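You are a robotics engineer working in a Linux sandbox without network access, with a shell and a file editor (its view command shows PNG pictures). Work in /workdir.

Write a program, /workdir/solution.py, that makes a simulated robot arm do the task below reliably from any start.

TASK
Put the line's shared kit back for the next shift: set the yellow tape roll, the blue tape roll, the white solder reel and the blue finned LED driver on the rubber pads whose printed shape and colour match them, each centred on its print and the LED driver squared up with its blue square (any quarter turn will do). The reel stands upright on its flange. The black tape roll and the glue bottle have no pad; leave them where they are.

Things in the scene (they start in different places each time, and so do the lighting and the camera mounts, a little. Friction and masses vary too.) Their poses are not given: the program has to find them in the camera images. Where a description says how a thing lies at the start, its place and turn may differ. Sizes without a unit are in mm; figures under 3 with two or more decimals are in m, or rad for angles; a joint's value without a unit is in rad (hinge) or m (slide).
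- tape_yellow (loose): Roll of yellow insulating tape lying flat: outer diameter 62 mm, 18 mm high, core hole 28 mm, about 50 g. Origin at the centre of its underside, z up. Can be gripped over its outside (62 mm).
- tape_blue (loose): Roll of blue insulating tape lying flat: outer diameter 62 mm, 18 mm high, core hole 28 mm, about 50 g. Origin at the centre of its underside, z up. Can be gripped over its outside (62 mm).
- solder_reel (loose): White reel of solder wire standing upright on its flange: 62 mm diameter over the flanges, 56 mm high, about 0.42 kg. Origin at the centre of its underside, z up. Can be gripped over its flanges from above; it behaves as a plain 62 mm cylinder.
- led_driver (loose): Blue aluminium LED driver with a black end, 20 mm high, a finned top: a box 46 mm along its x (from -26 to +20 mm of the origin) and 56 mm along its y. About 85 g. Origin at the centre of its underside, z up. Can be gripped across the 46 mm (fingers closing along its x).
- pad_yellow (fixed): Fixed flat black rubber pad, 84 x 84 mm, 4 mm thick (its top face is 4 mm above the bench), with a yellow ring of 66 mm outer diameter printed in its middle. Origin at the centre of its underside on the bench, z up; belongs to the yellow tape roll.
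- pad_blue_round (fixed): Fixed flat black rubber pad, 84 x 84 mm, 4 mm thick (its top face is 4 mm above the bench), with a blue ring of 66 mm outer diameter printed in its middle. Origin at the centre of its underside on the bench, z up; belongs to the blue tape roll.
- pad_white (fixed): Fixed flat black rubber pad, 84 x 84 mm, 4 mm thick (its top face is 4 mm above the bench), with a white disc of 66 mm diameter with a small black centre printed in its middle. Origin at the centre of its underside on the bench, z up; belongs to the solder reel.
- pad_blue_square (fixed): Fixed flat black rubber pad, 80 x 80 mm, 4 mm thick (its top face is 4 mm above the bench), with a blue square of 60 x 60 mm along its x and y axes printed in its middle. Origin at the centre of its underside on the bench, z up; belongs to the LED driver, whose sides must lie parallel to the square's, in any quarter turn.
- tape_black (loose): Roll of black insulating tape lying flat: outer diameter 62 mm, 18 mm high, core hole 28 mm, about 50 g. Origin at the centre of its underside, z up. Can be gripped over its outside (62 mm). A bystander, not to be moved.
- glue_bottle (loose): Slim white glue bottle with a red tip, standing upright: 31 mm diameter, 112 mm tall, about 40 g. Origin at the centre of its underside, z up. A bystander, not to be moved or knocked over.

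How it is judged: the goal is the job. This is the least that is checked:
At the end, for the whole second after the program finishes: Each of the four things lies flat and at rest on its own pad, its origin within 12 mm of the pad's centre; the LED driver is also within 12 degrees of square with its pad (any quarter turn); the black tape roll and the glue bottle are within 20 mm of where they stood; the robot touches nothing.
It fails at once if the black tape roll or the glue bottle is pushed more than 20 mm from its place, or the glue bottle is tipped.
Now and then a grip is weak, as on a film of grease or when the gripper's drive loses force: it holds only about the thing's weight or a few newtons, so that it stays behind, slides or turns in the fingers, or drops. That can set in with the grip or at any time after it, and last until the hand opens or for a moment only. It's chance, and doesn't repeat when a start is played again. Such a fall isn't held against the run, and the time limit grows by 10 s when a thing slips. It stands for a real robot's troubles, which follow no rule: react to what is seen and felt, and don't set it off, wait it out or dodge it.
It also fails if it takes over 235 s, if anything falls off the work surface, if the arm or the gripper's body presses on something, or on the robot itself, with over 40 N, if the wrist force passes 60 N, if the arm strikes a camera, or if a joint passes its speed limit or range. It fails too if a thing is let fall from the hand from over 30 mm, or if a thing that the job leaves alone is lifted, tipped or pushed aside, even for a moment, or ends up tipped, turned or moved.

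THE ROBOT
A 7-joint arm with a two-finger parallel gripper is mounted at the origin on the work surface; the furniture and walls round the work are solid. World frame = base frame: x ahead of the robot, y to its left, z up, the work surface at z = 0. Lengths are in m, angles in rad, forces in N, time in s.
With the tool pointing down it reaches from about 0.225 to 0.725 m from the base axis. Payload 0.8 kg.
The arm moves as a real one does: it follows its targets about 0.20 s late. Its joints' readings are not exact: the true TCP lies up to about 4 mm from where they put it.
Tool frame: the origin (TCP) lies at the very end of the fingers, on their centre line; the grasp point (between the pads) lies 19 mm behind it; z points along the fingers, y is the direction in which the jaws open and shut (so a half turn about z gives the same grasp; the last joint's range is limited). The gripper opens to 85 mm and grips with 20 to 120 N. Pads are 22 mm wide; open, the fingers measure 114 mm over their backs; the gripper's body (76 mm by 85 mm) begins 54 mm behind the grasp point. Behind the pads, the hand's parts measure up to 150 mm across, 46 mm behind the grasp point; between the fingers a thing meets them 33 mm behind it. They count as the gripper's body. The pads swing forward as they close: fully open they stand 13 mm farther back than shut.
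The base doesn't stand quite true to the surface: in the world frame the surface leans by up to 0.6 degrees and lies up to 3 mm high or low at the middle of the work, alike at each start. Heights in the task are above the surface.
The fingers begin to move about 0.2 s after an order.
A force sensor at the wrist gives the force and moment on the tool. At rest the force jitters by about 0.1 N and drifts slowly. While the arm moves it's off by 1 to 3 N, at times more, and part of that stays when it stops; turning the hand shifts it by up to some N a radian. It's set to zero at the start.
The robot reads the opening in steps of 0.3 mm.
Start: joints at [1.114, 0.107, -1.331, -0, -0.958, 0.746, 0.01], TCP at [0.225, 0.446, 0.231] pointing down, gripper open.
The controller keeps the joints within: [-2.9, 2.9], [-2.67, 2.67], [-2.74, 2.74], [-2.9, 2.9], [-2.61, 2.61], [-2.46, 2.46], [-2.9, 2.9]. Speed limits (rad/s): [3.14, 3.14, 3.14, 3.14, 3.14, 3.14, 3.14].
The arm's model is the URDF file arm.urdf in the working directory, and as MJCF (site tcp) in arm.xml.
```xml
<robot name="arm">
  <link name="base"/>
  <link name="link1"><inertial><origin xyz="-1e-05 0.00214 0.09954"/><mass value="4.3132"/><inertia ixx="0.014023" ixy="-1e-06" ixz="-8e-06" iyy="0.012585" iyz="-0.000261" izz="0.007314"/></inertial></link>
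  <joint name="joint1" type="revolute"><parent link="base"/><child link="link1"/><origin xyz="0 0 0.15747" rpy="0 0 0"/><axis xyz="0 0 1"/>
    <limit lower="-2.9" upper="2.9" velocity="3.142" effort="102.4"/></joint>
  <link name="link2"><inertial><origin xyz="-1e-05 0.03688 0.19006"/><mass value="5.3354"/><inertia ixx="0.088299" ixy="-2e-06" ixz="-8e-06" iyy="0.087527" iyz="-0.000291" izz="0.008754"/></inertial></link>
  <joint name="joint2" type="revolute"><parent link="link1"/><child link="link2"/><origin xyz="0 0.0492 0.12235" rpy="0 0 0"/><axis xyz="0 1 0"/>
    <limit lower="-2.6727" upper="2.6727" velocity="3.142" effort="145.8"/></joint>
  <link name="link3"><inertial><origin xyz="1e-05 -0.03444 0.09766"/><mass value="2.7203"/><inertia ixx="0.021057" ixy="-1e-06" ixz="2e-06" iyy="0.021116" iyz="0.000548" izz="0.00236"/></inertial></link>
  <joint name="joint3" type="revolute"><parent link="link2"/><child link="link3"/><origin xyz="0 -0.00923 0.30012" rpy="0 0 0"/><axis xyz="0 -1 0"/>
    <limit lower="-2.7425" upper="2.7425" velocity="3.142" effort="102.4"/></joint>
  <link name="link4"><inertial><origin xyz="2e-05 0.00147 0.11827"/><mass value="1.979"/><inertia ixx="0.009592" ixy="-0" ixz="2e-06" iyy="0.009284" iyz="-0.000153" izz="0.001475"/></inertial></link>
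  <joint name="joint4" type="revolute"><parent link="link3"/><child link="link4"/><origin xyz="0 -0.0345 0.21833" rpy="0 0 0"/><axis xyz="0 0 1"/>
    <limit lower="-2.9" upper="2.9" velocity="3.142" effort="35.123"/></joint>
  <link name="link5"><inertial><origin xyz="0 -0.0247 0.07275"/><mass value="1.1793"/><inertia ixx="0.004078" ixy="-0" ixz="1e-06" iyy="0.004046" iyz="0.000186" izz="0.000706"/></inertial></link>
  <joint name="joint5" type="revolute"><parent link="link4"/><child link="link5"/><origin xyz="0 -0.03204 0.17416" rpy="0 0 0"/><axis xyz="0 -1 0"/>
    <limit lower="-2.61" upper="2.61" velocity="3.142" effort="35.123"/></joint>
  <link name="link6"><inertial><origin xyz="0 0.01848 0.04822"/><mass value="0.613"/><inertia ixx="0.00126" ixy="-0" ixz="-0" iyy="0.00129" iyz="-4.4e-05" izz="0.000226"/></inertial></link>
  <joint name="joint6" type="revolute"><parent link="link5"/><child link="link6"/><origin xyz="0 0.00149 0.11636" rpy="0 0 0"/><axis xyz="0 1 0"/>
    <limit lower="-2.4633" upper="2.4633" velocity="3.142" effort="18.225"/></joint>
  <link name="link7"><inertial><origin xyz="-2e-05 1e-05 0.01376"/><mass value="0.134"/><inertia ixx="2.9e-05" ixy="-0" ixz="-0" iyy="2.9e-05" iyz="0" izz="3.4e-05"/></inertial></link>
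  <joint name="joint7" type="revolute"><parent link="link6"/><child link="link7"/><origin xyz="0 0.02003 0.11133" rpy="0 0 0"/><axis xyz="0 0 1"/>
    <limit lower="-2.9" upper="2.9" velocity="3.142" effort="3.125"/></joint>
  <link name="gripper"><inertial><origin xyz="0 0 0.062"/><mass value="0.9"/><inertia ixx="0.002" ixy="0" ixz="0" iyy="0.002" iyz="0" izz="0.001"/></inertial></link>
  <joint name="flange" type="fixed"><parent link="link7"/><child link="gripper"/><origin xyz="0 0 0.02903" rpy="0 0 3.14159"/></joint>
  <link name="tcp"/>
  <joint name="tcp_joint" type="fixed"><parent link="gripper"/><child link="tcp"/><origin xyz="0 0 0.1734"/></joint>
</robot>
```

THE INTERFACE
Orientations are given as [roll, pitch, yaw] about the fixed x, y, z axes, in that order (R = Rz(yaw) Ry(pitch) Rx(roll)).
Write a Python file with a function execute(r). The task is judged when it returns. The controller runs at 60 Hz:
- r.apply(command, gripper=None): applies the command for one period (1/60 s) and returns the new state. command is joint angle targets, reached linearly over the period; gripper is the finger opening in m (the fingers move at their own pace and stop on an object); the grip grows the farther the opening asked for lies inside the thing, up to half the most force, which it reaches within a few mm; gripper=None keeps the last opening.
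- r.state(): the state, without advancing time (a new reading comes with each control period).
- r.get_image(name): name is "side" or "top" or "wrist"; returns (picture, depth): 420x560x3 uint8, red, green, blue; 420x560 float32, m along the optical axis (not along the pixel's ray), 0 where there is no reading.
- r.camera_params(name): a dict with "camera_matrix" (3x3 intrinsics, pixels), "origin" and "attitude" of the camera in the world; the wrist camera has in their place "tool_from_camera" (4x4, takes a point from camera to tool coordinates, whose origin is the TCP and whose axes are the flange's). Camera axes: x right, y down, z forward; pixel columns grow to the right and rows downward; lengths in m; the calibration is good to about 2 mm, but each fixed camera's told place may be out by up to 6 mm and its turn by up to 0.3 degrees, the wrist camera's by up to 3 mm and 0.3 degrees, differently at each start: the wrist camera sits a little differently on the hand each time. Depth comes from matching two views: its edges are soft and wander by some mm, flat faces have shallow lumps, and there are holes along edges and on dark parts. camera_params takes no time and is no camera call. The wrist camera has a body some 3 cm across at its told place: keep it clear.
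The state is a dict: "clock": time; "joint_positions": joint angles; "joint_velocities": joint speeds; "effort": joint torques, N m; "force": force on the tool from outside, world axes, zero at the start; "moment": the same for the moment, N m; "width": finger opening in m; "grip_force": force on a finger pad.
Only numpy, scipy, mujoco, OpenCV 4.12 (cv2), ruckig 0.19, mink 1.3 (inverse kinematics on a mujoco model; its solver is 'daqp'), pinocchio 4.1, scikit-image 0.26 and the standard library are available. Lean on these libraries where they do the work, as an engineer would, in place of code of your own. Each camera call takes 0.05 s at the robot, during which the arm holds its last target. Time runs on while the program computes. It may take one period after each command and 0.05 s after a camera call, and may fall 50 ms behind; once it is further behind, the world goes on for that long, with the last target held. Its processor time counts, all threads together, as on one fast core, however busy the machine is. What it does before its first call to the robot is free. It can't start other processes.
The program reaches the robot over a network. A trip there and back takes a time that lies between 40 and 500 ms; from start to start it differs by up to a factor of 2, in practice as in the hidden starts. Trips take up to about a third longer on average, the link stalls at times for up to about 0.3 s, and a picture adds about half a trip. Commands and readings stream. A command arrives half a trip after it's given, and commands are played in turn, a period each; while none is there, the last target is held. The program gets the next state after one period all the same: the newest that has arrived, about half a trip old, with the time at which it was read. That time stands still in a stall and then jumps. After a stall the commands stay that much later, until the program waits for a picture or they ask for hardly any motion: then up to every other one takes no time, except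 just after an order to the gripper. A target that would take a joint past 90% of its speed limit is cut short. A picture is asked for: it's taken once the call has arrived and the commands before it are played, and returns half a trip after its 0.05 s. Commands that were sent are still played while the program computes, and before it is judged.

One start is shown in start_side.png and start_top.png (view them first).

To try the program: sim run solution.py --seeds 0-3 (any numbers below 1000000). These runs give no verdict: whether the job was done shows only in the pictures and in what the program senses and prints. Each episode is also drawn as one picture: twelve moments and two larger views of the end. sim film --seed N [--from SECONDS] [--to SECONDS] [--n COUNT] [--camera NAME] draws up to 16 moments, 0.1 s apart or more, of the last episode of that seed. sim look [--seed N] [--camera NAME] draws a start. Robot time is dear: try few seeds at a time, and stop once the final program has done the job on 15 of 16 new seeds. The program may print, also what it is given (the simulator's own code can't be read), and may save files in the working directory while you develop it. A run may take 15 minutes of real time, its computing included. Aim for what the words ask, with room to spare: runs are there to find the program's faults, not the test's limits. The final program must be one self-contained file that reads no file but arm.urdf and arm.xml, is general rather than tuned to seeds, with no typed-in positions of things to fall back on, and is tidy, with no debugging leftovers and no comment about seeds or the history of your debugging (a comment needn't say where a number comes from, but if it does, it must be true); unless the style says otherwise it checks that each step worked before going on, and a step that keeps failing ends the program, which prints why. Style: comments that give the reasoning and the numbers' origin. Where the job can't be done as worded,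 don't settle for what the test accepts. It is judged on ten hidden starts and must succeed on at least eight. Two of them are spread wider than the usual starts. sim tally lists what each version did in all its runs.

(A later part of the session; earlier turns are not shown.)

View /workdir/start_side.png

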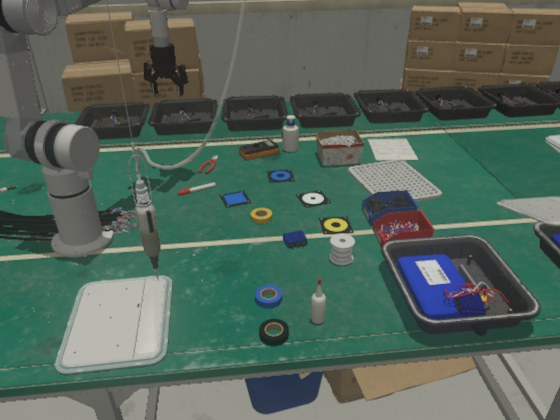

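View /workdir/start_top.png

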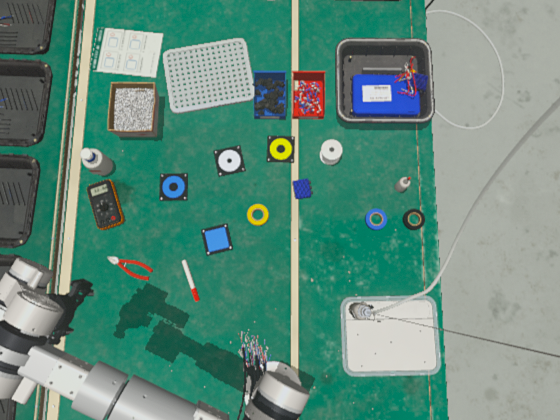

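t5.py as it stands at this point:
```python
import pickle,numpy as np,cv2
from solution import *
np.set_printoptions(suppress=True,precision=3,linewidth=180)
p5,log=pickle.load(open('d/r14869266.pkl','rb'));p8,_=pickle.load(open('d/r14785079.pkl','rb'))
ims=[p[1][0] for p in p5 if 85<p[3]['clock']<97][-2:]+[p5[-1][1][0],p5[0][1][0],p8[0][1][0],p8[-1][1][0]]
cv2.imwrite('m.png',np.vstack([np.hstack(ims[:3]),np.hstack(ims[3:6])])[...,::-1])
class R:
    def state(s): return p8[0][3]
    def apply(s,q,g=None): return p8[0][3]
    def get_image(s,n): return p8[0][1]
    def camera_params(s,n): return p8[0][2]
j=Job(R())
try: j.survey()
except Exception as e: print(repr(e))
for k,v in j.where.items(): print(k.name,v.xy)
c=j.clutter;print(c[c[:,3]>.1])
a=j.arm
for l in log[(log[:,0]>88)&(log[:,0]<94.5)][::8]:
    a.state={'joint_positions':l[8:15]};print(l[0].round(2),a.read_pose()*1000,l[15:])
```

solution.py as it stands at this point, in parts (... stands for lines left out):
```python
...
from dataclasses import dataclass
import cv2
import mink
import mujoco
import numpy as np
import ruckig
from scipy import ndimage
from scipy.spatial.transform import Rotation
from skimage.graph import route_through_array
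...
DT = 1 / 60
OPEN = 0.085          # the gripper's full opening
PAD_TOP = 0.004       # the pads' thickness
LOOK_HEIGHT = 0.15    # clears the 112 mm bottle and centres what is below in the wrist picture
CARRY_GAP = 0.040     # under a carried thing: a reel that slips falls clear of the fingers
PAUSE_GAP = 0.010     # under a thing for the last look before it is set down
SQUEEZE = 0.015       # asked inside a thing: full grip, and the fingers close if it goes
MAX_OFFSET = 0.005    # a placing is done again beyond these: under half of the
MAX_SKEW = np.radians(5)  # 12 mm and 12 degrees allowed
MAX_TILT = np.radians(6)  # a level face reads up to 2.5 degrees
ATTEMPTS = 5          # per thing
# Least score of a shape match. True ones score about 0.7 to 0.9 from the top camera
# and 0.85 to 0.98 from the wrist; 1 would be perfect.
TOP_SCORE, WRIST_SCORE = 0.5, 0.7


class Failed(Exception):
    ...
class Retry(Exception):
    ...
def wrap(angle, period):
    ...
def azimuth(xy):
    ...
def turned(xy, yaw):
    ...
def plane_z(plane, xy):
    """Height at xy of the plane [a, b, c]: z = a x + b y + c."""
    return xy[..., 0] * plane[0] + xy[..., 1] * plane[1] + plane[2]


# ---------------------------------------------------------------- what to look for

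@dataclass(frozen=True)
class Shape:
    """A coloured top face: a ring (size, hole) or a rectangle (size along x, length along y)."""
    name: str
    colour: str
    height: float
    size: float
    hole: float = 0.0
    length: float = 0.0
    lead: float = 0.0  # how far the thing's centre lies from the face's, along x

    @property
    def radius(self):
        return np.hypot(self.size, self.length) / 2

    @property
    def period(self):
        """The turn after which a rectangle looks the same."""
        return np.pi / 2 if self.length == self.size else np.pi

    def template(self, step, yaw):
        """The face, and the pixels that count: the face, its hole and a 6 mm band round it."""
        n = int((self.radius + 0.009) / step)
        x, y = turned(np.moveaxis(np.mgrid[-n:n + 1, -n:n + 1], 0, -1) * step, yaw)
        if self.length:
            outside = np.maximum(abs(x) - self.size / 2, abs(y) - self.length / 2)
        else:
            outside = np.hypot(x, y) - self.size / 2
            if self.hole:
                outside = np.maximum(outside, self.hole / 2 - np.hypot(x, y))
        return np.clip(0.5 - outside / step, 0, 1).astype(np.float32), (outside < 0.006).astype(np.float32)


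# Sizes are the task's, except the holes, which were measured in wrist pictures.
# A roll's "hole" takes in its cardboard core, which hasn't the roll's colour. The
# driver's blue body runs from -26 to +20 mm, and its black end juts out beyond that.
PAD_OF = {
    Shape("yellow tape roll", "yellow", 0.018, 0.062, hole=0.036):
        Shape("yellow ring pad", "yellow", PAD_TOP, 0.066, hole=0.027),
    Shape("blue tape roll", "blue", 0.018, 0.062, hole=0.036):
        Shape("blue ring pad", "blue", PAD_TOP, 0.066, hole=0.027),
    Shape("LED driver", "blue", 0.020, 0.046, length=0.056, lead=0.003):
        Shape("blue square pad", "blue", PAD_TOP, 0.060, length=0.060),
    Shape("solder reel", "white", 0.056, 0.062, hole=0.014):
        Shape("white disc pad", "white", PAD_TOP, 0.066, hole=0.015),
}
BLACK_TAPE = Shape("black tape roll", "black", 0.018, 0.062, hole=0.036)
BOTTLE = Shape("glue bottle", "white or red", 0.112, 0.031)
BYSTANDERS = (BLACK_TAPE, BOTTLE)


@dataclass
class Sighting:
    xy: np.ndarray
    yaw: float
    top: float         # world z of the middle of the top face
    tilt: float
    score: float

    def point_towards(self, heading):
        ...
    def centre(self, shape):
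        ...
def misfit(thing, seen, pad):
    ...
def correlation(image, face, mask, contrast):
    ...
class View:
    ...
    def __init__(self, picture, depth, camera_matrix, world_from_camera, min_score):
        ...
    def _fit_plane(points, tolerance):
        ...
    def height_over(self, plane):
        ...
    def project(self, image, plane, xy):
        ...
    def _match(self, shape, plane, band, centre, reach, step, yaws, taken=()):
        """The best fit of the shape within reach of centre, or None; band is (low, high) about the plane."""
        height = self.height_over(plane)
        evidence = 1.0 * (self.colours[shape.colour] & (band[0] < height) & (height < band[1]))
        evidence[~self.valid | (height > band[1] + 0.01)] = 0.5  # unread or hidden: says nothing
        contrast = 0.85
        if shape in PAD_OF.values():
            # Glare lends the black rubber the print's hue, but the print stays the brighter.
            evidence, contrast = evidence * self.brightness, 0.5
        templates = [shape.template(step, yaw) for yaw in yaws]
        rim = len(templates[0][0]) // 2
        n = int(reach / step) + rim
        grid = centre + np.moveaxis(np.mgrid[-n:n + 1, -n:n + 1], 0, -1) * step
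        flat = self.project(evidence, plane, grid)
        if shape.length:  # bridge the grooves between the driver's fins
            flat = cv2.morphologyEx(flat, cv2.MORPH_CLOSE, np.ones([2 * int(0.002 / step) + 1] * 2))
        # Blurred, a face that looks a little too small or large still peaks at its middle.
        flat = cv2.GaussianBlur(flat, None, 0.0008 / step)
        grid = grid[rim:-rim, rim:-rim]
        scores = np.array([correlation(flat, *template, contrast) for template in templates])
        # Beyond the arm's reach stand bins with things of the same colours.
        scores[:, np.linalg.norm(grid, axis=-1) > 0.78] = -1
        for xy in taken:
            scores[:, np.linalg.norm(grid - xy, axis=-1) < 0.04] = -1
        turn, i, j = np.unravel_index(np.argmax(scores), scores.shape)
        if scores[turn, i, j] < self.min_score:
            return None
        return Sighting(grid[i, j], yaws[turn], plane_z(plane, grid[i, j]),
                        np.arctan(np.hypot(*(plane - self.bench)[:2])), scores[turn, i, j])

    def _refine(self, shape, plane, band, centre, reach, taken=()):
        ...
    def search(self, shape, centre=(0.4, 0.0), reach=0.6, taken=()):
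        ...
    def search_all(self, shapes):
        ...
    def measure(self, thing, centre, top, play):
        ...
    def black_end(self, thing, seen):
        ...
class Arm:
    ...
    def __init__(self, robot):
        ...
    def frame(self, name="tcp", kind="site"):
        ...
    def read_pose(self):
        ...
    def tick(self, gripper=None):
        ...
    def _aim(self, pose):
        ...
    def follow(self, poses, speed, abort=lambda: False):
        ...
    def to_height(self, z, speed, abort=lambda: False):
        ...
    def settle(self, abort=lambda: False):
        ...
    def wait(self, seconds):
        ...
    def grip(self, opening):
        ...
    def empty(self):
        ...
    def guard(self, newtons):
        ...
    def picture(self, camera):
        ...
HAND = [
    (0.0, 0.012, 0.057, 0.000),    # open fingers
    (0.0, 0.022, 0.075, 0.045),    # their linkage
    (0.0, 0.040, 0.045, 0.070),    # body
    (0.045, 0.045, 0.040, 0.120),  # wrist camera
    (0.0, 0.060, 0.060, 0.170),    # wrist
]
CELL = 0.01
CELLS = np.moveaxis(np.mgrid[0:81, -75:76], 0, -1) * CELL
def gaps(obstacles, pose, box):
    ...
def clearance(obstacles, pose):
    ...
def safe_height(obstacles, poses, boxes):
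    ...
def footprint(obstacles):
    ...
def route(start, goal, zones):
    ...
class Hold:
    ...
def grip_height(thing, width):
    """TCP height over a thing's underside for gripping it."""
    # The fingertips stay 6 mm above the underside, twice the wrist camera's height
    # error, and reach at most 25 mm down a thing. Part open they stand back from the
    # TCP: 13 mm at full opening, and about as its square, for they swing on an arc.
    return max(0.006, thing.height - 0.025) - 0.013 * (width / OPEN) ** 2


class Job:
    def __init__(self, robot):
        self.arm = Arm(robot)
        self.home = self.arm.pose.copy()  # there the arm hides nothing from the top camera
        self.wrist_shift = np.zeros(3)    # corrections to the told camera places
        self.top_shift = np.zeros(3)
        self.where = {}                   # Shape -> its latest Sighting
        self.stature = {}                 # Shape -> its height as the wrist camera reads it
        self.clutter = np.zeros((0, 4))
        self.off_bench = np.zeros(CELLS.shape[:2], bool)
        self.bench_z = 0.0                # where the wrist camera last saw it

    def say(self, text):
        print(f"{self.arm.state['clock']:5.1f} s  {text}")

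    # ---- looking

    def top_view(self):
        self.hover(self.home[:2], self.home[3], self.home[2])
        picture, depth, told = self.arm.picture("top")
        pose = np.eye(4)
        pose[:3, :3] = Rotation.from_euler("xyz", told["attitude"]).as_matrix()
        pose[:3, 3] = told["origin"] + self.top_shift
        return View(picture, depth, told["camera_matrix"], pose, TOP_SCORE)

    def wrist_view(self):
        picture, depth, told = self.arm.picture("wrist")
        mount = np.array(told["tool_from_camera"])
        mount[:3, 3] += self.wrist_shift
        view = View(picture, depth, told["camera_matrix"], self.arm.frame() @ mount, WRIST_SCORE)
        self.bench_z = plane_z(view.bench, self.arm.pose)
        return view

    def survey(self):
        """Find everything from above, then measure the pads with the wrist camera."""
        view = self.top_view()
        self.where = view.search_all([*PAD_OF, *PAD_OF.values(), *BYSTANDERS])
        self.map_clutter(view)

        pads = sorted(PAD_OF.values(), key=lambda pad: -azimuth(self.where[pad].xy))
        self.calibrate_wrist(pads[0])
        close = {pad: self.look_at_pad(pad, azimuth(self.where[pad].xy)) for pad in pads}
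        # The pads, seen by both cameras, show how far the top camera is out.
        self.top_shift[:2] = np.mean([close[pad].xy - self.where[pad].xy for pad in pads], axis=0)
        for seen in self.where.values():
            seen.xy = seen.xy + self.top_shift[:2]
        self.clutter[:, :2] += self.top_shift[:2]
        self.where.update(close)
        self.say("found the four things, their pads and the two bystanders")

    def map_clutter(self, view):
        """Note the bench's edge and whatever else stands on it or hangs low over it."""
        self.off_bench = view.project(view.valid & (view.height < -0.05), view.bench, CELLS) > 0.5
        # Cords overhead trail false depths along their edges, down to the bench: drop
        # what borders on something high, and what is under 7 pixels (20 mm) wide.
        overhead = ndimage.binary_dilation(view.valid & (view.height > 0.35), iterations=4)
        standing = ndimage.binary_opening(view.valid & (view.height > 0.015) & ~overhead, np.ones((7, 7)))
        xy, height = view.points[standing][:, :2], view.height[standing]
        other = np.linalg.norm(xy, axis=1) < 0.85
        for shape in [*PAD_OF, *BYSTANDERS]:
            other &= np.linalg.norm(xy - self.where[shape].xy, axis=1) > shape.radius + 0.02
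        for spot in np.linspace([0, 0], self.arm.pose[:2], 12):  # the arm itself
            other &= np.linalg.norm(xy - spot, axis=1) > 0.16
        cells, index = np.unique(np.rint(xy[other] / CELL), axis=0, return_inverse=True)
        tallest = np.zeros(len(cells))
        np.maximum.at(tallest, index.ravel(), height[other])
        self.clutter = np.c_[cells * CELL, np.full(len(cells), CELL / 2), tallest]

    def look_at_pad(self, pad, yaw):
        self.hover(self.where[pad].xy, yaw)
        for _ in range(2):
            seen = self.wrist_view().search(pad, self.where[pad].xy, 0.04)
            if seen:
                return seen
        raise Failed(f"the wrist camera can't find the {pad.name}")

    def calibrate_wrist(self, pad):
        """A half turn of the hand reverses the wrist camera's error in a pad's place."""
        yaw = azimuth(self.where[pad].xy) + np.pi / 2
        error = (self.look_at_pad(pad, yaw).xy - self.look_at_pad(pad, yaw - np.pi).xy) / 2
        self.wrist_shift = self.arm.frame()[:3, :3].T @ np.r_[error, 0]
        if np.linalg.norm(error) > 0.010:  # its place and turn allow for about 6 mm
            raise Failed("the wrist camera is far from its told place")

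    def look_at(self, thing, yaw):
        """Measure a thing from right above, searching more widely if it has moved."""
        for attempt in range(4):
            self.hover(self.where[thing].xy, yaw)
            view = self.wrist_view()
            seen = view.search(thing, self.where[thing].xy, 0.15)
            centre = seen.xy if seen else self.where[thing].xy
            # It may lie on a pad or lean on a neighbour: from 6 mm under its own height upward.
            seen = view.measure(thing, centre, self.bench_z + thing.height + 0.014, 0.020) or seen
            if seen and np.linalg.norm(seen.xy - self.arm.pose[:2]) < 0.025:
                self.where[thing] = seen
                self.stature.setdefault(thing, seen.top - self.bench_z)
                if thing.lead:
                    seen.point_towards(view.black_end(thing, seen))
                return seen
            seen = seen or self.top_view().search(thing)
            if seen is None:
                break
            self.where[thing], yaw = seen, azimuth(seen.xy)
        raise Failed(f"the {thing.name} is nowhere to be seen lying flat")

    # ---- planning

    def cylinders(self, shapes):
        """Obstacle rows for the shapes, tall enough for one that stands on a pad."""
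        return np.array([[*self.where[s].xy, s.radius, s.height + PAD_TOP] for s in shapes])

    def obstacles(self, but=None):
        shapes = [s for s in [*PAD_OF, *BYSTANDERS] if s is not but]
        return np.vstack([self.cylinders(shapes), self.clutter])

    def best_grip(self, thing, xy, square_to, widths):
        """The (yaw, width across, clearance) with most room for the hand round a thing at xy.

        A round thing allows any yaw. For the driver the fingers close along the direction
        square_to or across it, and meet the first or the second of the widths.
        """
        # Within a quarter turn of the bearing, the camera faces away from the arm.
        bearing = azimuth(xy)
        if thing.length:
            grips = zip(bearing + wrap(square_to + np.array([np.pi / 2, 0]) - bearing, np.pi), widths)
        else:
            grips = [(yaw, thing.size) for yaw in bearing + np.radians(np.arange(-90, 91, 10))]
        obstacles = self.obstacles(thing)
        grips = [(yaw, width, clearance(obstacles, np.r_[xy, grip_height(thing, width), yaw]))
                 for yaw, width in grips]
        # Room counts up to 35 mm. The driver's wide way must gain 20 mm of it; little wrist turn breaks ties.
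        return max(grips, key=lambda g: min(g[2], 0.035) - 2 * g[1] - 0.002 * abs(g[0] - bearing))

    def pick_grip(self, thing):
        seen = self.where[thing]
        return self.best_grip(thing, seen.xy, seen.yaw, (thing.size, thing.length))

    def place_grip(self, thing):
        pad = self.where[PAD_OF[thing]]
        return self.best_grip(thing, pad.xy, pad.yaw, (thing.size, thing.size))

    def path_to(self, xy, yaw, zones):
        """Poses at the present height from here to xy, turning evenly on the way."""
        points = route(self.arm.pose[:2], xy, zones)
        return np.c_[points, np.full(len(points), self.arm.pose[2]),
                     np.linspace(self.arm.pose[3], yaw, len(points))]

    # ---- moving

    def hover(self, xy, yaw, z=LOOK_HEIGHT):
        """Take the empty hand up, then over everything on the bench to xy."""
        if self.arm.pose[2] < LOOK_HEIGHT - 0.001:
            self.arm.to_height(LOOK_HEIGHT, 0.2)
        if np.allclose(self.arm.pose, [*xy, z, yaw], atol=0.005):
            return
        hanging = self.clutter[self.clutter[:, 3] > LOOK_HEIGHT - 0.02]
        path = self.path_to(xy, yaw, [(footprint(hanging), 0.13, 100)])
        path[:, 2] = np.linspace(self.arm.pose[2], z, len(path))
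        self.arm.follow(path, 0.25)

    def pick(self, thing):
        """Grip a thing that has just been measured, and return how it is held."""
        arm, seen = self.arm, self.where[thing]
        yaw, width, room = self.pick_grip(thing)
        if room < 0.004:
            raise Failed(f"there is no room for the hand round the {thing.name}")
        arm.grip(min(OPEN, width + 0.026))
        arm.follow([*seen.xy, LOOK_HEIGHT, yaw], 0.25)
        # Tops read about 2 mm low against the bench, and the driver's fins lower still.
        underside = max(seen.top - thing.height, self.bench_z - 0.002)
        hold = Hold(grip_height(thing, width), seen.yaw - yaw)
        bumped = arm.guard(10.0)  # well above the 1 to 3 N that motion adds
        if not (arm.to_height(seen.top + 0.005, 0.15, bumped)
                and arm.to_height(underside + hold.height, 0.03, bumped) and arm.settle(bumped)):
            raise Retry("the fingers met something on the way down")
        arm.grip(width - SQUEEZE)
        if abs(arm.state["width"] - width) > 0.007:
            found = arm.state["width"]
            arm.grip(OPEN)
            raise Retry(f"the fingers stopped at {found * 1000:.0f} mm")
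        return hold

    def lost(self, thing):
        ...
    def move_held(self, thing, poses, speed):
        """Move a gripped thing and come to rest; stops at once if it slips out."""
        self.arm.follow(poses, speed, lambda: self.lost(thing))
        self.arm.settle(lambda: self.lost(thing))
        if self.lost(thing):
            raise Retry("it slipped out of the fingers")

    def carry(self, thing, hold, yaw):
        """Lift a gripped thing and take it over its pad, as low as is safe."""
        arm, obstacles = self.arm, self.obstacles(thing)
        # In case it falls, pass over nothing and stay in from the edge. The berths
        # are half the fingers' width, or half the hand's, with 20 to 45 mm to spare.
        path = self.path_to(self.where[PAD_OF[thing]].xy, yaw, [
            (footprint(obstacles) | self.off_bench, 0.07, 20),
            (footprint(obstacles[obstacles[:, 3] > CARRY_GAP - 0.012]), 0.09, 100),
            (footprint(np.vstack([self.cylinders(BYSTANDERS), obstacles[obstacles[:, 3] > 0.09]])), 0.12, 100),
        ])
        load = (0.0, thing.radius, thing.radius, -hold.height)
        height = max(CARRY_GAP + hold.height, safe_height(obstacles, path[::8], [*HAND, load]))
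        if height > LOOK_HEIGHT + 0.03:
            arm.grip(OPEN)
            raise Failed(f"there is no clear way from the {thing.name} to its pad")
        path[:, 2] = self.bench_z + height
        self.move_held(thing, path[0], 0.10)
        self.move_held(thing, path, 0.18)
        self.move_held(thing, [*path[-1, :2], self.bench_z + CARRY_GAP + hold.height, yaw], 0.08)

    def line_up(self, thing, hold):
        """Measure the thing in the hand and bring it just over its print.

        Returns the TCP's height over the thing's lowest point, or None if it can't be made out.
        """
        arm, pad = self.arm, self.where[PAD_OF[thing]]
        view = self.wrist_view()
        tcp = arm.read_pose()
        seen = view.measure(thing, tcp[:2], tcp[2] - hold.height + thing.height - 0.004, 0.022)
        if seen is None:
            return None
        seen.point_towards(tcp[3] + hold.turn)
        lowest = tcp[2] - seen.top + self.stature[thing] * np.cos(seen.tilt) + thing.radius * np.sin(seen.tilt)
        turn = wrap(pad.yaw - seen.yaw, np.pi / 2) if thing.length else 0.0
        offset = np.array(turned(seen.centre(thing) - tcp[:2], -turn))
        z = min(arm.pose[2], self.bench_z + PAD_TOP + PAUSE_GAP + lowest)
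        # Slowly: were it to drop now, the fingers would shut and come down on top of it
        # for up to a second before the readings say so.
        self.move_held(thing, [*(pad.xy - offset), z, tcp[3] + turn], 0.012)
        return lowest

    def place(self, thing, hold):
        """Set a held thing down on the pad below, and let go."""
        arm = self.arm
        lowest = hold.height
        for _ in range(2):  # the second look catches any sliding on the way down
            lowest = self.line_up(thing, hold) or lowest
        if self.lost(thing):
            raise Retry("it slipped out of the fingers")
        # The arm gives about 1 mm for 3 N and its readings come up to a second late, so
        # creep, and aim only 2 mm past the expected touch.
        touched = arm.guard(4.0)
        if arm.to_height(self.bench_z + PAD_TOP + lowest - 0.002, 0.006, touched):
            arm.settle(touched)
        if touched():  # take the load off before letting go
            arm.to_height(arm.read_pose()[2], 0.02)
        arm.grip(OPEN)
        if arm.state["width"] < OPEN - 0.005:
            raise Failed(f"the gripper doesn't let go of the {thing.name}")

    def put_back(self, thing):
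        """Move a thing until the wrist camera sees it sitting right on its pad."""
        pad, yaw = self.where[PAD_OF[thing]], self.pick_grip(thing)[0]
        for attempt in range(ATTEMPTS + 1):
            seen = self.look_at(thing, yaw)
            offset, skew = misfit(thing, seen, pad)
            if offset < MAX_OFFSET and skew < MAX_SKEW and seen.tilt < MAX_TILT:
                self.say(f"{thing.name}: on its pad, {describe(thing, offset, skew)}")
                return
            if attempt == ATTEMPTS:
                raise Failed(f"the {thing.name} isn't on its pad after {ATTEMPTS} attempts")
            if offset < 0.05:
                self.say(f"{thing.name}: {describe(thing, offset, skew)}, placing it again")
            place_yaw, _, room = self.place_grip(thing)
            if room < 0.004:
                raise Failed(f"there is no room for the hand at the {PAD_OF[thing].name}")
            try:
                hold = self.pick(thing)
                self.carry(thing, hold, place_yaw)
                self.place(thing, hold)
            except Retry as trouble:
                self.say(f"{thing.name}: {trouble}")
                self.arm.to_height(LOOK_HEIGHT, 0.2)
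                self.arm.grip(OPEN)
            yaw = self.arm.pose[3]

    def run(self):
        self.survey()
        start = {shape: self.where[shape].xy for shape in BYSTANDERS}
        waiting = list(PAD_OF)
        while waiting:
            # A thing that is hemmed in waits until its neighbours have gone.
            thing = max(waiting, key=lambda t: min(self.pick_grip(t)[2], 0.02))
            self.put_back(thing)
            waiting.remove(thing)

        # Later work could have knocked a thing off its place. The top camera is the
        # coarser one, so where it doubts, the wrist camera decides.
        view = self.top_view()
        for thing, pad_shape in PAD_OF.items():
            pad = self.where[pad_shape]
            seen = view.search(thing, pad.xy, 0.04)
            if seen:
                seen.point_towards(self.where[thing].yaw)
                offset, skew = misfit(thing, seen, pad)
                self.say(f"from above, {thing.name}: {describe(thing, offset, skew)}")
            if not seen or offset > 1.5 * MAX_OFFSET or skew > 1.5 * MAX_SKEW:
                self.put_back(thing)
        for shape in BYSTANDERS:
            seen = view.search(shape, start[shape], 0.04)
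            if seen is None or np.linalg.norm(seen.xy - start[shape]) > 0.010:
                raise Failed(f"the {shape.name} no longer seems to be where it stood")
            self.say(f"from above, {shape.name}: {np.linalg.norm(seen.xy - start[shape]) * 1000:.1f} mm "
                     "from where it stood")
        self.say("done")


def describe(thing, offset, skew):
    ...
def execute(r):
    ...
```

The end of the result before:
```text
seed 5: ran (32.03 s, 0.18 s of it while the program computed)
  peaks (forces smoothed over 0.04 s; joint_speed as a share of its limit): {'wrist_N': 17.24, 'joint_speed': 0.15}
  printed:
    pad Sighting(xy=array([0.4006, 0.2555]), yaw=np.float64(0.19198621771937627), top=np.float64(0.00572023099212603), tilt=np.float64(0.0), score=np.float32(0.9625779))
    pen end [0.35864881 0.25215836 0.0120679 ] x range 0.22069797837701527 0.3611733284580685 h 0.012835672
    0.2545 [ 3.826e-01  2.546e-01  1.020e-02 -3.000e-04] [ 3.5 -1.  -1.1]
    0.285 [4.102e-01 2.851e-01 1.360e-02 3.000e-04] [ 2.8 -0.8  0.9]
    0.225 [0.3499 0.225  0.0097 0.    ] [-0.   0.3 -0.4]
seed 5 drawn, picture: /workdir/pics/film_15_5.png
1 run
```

```bash
cd /workdir; sim film --seed 5 --from 13 --to 21 --n 16 --camera wrist; cat >> t5.py <<'E'
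print()
D=list(PAD_OF)[2]
for n,(im,d),p,st in p5:
    if n=='wrist' and (94<st['clock']<97 or st['clock']>170):
        a.state=st;v=View(im,d,p['camera_matrix'],a.frame()@p['tool_from_camera'],0)
        m=v.colours['blue']&v.valid&(v.height>.012)&(v.height<.04)&(np.linalg.norm(v.points[...,:2]-[.398,.255],axis=-1)<.04)
        print(v._fit_plane(v.points[m],.002)-v.bench)
E
python3 t5.py | tail -3
```

```text
picture: /workdir/pics/part_0_5.png

[-0.06   0.134  0.015]
[-0.064  0.164  0.009]
```

View /workdir/pics/part_0_5.png

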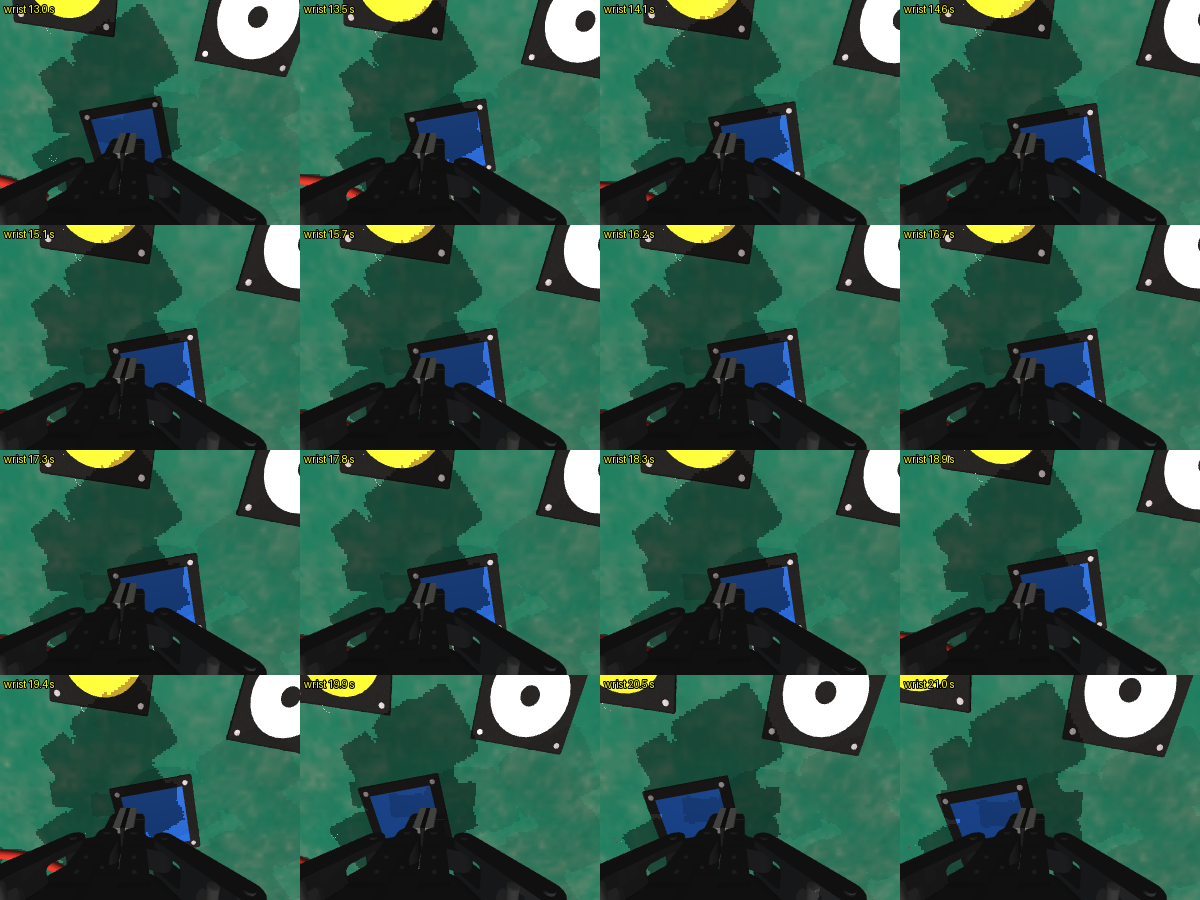

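```bash
cd /workdir; cat solution.py > probe.py; cat >> probe.py <<'E'

def execute(r):
    j=Job(r);a=j.arm
    j.hover(np.array([.38,.3]),0.);v=j.wrist_view();a.grip(0.0)
    ys=np.arange(.225,.44,.035);print('   ',ys)
    for i,x in enumerate((.44,.41,.38,.35,.31)):
        row=[]
        for y in (ys if i%2==0 else ys[::-1]):
            a.follow([x,y,j.bench_z+.02,0.],.15);a.to_height(j.bench_z+.008,.05);a.wait(.9)
            row.append(round((a.read_pose()[2]-j.bench_z)*1000,1));a.to_height(j.bench_z+.02,.1)
        print(x,[float(k) for k in (row if i%2==0 else row[::-1])])
E
sim run probe.py --seeds 1 &
for s in $(seq 100 139); do sim look --seed $s --camera top; done > looks.txt; wait
python3 - <<'E'
import cv2,numpy as np
f=[l.split()[-1] for l in open('/workdir/looks.txt')]
im=[cv2.imread(x)[110:310,70:450] for x in f]
cv2.imwrite('/workdir/m.png',np.vstack([np.hstack(im[i:i+5]) for i in range(0,40,5)]))
E
```

View /workdir/m.png

```text
seed 1: ran (94.02 s)
  peaks (forces smoothed over 0.04 s; joint_speed as a share of its limit): {'wrist_N': 12.71, 'joint_speed': 0.18}
  printed:
        [0.225 0.26  0.295 0.33  0.365 0.4   0.435]
    0.44 [8.1, 8.2, 8.2, 8.2, 8.2, 8.2, 8.3]
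    0.41 [8.1, 8.1, 8.1, 8.1, 8.1, 8.1, 8.1]
    0.38 [8.1, 11.2, 8.2, 8.2, 8.2, 8.2, 8.2]
    0.35 [8.1, 11.2, 8.1, 8.1, 9.0, 10.1, 10.0]
    0.31 [8.1, 8.1, 8.1, 8.2, 10.2, 10.0, 8.2]
seed 1 drawn, picture: /workdir/pics/film_16_1.png
1 run
```

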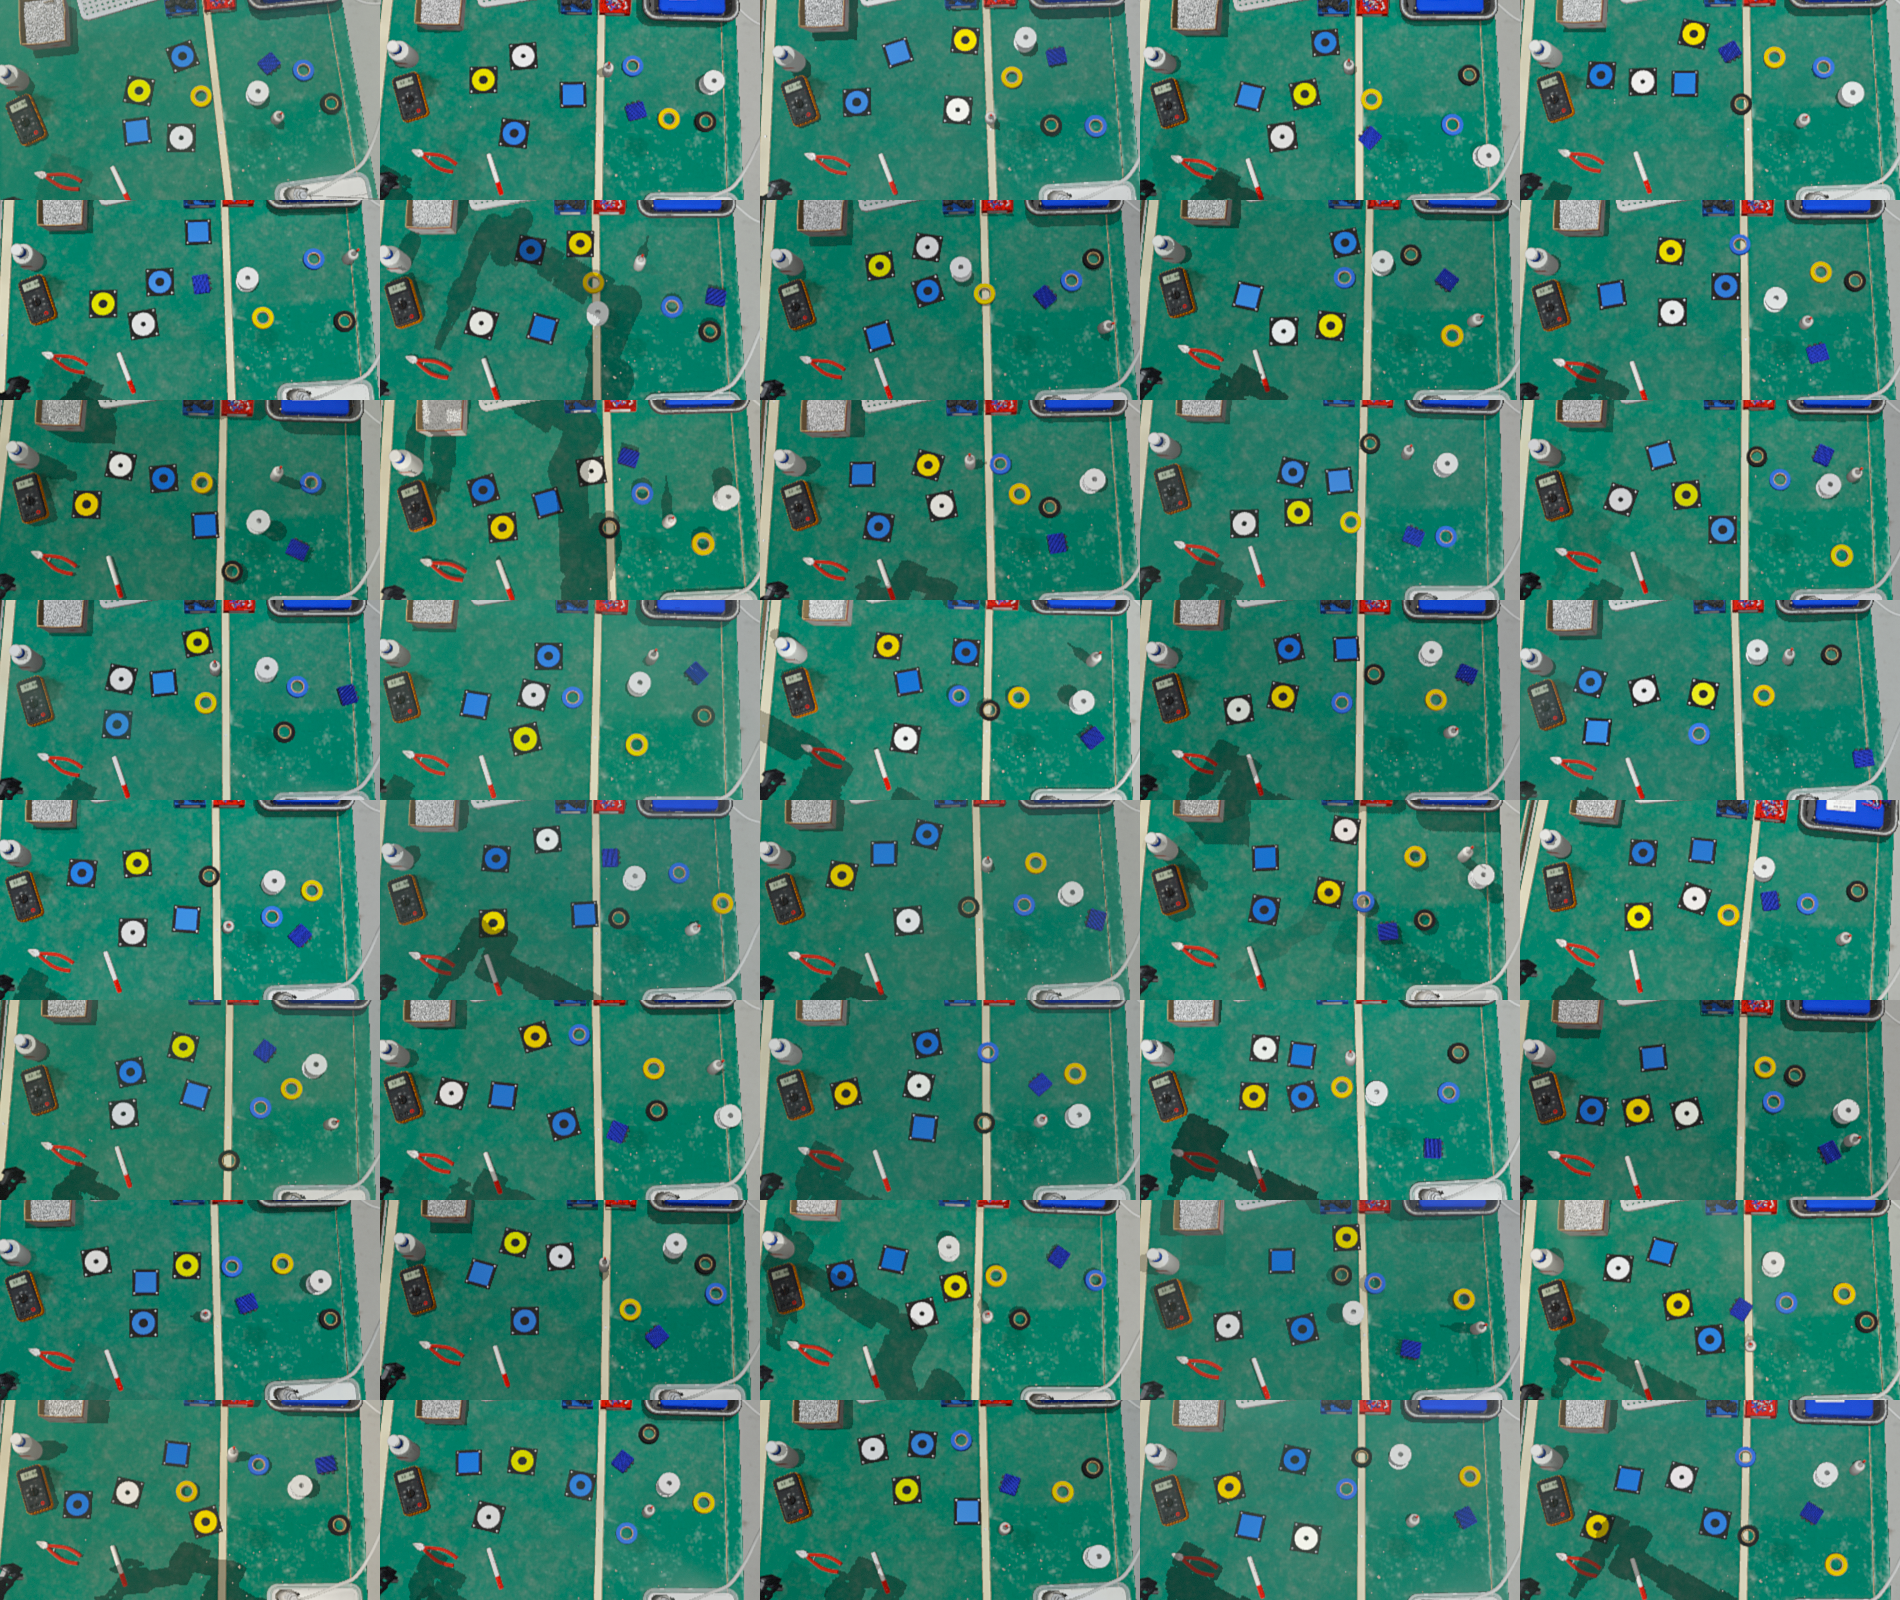

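```bash
cd /workdir; python3 - <<'E'
s=open('solution.py').read()
def rp(a,b):
    global s
    assert s.count(a)==1,a
    s=s.replace(a,b)
a=s.index("    def carry(");b=s.index("    def line_up")
s=s[:a]+'''    def carry(self, thing, hold, yaw):
        """Lift a gripped thing and take it over its pad."""
        path = self.carry_path(thing, hold, yaw)
        if path[0, 2] > self.bench_z + LOOK_HEIGHT + 0.03:  # more than it takes to clear the bottle
            self.arm.grip(OPEN)
            raise Failed(f"there is no clear way from the {thing.name} to its pad")
        self.move_held(thing, path[0], 0.10)
        self.move_held(thing, path, 0.18)
        self.move_held(thing, [*path[-1, :2], self.bench_z + CARRY_GAP + hold.height, yaw], 0.08)

'''+s[b:]
a=s.index("    def path_to(");b=s.index("    # ---- moving")
s=s[:a]+'''    def path_to(self, xy, yaw, zones=()):
        """Poses at the present height from here to xy, turning evenly on the way."""
        # What the hand can't rise over (the hanging screwdriver) outweighs all else.
        hanging = footprint(self.clutter[self.clutter[:, 3] > LOOK_HEIGHT - 0.02])
        points = route(self.arm.pose[:2], xy, [(hanging, 0.125, 1e5), *zones])
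        return np.c_[points, np.full(len(points), self.arm.pose[2]),
                     np.linspace(self.arm.pose[3], yaw, len(points))]

    def carry_path(self, thing, hold, yaw):
        """The lowest of a few level paths from here to over the thing's pad."""
        obstacles = self.obstacles(thing)
        load = (0.0, thing.radius, thing.radius, -hold.height)
        # In case it falls, pass over nothing and stay in from the edge; give more room
        # to what a fall or the fingers could knock, and most to what the linkage could.
        anything = footprint(obstacles) | self.off_bench
        knockable = footprint(np.vstack([self.cylinders(BYSTANDERS), obstacles[obstacles[:, 3] > 0.028]]))
        tall = footprint(obstacles[obstacles[:, 3] > 0.09])
        paths = []
        for side_weight, tall_weight in [(100, 200), (100, 5000), (3000, 5000)]:
            zones = [(anything, 0.07, 20), (knockable, 0.09, side_weight), (tall, 0.12, tall_weight)]
            path = self.path_to(self.where[PAD_OF[thing]].xy, yaw, zones)
            needed = safe_height(obstacles, path[::8], [*HAND, load])
            path[:, 2] = self.bench_z + max(needed, CARRY_GAP + hold.height)
            paths.append(path)
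        # A millimetre of height is worth a detour of about 2 cm (16 points).
        return min(paths, key=lambda path: path[0, 2] + len(path) * 0.001 / 16)

'''+s[b:]
rp('''        hanging = self.clutter[self.clutter[:, 3] > LOOK_HEIGHT - 0.02]
        path = self.path_to(xy, yaw, [(footprint(hanging), 0.13, 100)])
''','''        path = self.path_to(xy, yaw)
''')
# leaning things
rp("    tilt: float\n    score: float\n","    slope: np.ndarray  # the face's rise along x and y, against the bench\n    score: float\n\n    @property\n    def tilt(self):\n        return np.arctan(np.linalg.norm(self.slope))\n")
rp('''plane_z(plane, grid[i, j]),
                        np.arctan(np.hypot(*(plane - self.bench)[:2])), scores[turn, i, j])''','''plane_z(plane, grid[i, j]),
                        (plane - self.bench)[:2], scores[turn, i, j])''')
rp("up to 2.5 degrees","up to about 3 degrees")
rp("def line_up(self, thing, hold):","def line_up(self, thing, hold, aim):")
rp("(pad.xy - offset)","(aim - offset)")
rp('''def place(self, thing, hold):
        """Set a held thing down on the pad below, and let go."""''','''def place(self, thing, hold, aim):
        """Set a held thing down on the pad below, its centre at aim, and let go."""''')
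rp("self.line_up(thing, hold)","self.line_up(thing, hold, aim)")
a=s.index("    def put_back(");b=s.index("    def run(")
s=s[:a]+'''    def put_back(self, thing, nudge=None):
        """Move a thing until the wrist camera sees it centred and square on its pad.

        With a nudge it is placed anew in any case, aimed that much off the centre.
        """
        pad, yaw = self.where[PAD_OF[thing]], self.pick_grip(thing)[0]
        aim = pad.xy if nudge is None else pad.xy + nudge
        for attempt in range(ATTEMPTS + 1):
            offset, skew = misfit(thing, self.look_at(thing, yaw), pad)
            if offset < MAX_OFFSET and skew < MAX_SKEW and (nudge is None or attempt > 0):
                self.say(f"{thing.name}: on its pad, {describe(thing, offset, skew)}")
                return
            if attempt == ATTEMPTS:
                raise Failed(f"the {thing.name} isn't on its pad after {ATTEMPTS} attempts")
            if offset < 0.05:
                self.say(f"{thing.name}: {describe(thing, offset, skew)}, placing it again")
            place_yaw, _, room = self.place_grip(thing)
            if room < MIN_ROOM:
                raise Failed(f"there is no room for the hand at the {PAD_OF[thing].name}")
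            try:
                hold = self.pick(thing)
                self.carry(thing, hold, place_yaw)
                self.place(thing, hold, aim)
            except Retry as trouble:
                self.say(f"{thing.name}: {trouble}")
                self.arm.to_height(LOOK_HEIGHT, 0.2)
                self.arm.grip(OPEN)
            yaw = self.arm.pose[3]

    def make_flat(self, thing):
        """A centred thing that leans rests on something: try once more, 3 mm away from its high side."""
        seen = self.where[thing]
        if seen.tilt > MAX_TILT:
            self.say(f"{thing.name}: leans by {np.degrees(seen.tilt):.0f} degrees")
            self.put_back(thing, -0.003 * seen.slope / np.linalg.norm(seen.slope))
        if self.where[thing].tilt > MAX_TILT:
            raise Failed(f"the {thing.name} can't lie flat in the middle of its pad: something is under it")

'''+s[b:]
rp("room < 0.004","room < MIN_ROOM")
rp("ATTEMPTS = 5 ","MIN_ROOM = 0.004      # least gap from the hand's boxes to a neighbour\nATTEMPTS = 5 ")
rp('''            waiting.remove(thing)
''','''            waiting.remove(thing)
        for thing in PAD_OF:
            self.make_flat(thing)
''')
rp('''1.5 * MAX_SKEW:
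                self.put_back(thing)
''','''1.5 * MAX_SKEW:
                self.put_back(thing)
                self.make_flat(thing)
''')
rp('''            raise Retry("the fingers met something on the way down")
''','''            self.felt.append((thing, yaw))
            raise Retry("the fingers met something on the way down")
''')
rp('''        self.clutter = np.zeros((0, 4))
''','''        self.felt = []                    # (Shape, yaw) of grips where the fingers met something
        self.clutter = np.zeros((0, 4))
''')
rp('''        # Room counts up to 35 mm. The driver's wide way must gain 20 mm of it; little wrist turn breaks ties.
        return max(grips, key=lambda g: min(g[2], 0.035) - 2 * g[1] - 0.002 * abs(g[0] - bearing))
''','''
        def merit(grip):
            # Room counts up to 35 mm. The driver's wide way must gain 20 mm of it, a way
            # that met something counts as 25 mm less, and little wrist turn breaks ties.
            yaw, width, room = grip
            blocked = any(t is thing and abs(wrap(yaw - tried, np.pi)) < 0.6 for t, tried in self.felt)
            return min(room, 0.035) - 2 * width - 0.025 * blocked - 0.002 * abs(yaw - bearing)

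        return max(grips, key=merit)
''')
open('solution.py','w').write(s)
E
cat > mc.py <<'E'
import pickle,numpy as np,time
from solution import *
p8,_=pickle.load(open('d/r14785079.pkl','rb'))
class R:
    def state(s): return p8[0][3]
    def apply(s,q,g=None): return p8[0][3]
    def get_image(s,n): return p8[0][1]
    def camera_params(s,n): return p8[0][2]
j=Job(R())
try: j.survey()
except Failed: pass
real=dict(j.where)
rng=np.random.default_rng(0);H=[];rooms=[];L=[];db=[];T=[];rel=[]
for n in range(200):
    W={}
    for sh in [*PAD_OF.values(),*PAD_OF,*BYSTANDERS]:
        pad=sh in PAD_OF.values()
        while 1:
            xy=rng.uniform([.38,0],[.72,.38]) if pad else rng.uniform([.3,-.45],[.7,.15])
            if np.hypot(*xy)<.725 and np.hypot(*(xy-[.23,-.22]))>.13 and all(np.linalg.norm(xy-o.xy)>(.115 if pad else .1 if k in PAD_OF.values() else .085) for k,o in W.items()): break
        W[sh]=Sighting(xy,rng.uniform(0,3.14) if not pad else rng.uniform(-.3,.3),0,np.zeros(2),1)
    j.where=W if n else real;W=j.where
    waiting=list(PAD_OF)
    while waiting:
        t=max(waiting,key=lambda t:min(j.pick_grip(t)[2],.02));waiting.remove(t)
        y,w,room=j.pick_grip(t);y2,_,room2=j.place_grip(t);rooms.append(min(room,room2))
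        h=Hold(grip_height(t,w),0);j.arm.pose=np.r_[W[t].xy,h.height,y];t0=time.time()
        p=j.carry_path(t,h,y2);T.append(time.time()-t0);H.append(p[0,2]-h.height);L.append(len(p)/800)
        db.append([np.linalg.norm(p[:,:2]-W[b].xy,axis=1).min() for b in BYSTANDERS]);rel.append(abs(p[:,3]-np.arctan2(p[:,1],p[:,0])).max())
        if n==0: print(t.name,H[-1],L[-1])
        W[t].xy=W[PAD_OF[t]].xy
q=[0,1,5,25,50,75,90,95,99,100];np.set_printoptions(precision=3,suppress=True);print(q)
for n,a in [('gap',H),('room',rooms),('len',L),('black',np.array(db)[:,0]),('glue',np.array(db)[:,1]),('t',T),('j7',rel)]: print(n,np.percentile(a,q))
print((np.array(H)>.16).sum(),(np.array(rooms)<.004).sum(),(np.array(H)>.06).mean())
E
python3 mc.py
```

```text
yellow tape roll 0.039999999999999994 0.17125
blue tape roll 0.039999999999999994 0.49125
LED driver 0.072 0.73125
solder reel 0.04000000000000001 0.53125
[0, 1, 5, 25, 50, 75, 90, 95, 99, 100]
gap [0.04  0.04  0.04  0.04  0.04  0.04  0.04  0.04  0.073 0.084]
room [-0.001  0.018  0.027  0.037  0.043  0.061  0.078  0.09   0.119  0.134]
len [0.071 0.091 0.131 0.271 0.401 0.561 0.701 0.781 0.921 1.111]
black [0.057 0.086 0.099 0.118 0.171 0.257 0.35  0.387 0.487 0.583]
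glue [0.085 0.088 0.102 0.132 0.171 0.253 0.342 0.395 0.505 0.572]
t [0.01  0.011 0.013 0.02  0.026 0.033 0.04  0.043 0.049 0.056]
j7 [0.001 0.004 0.009 0.055 0.271 0.698 1.144 1.388 1.571 1.571]
0 2 0.0175
```

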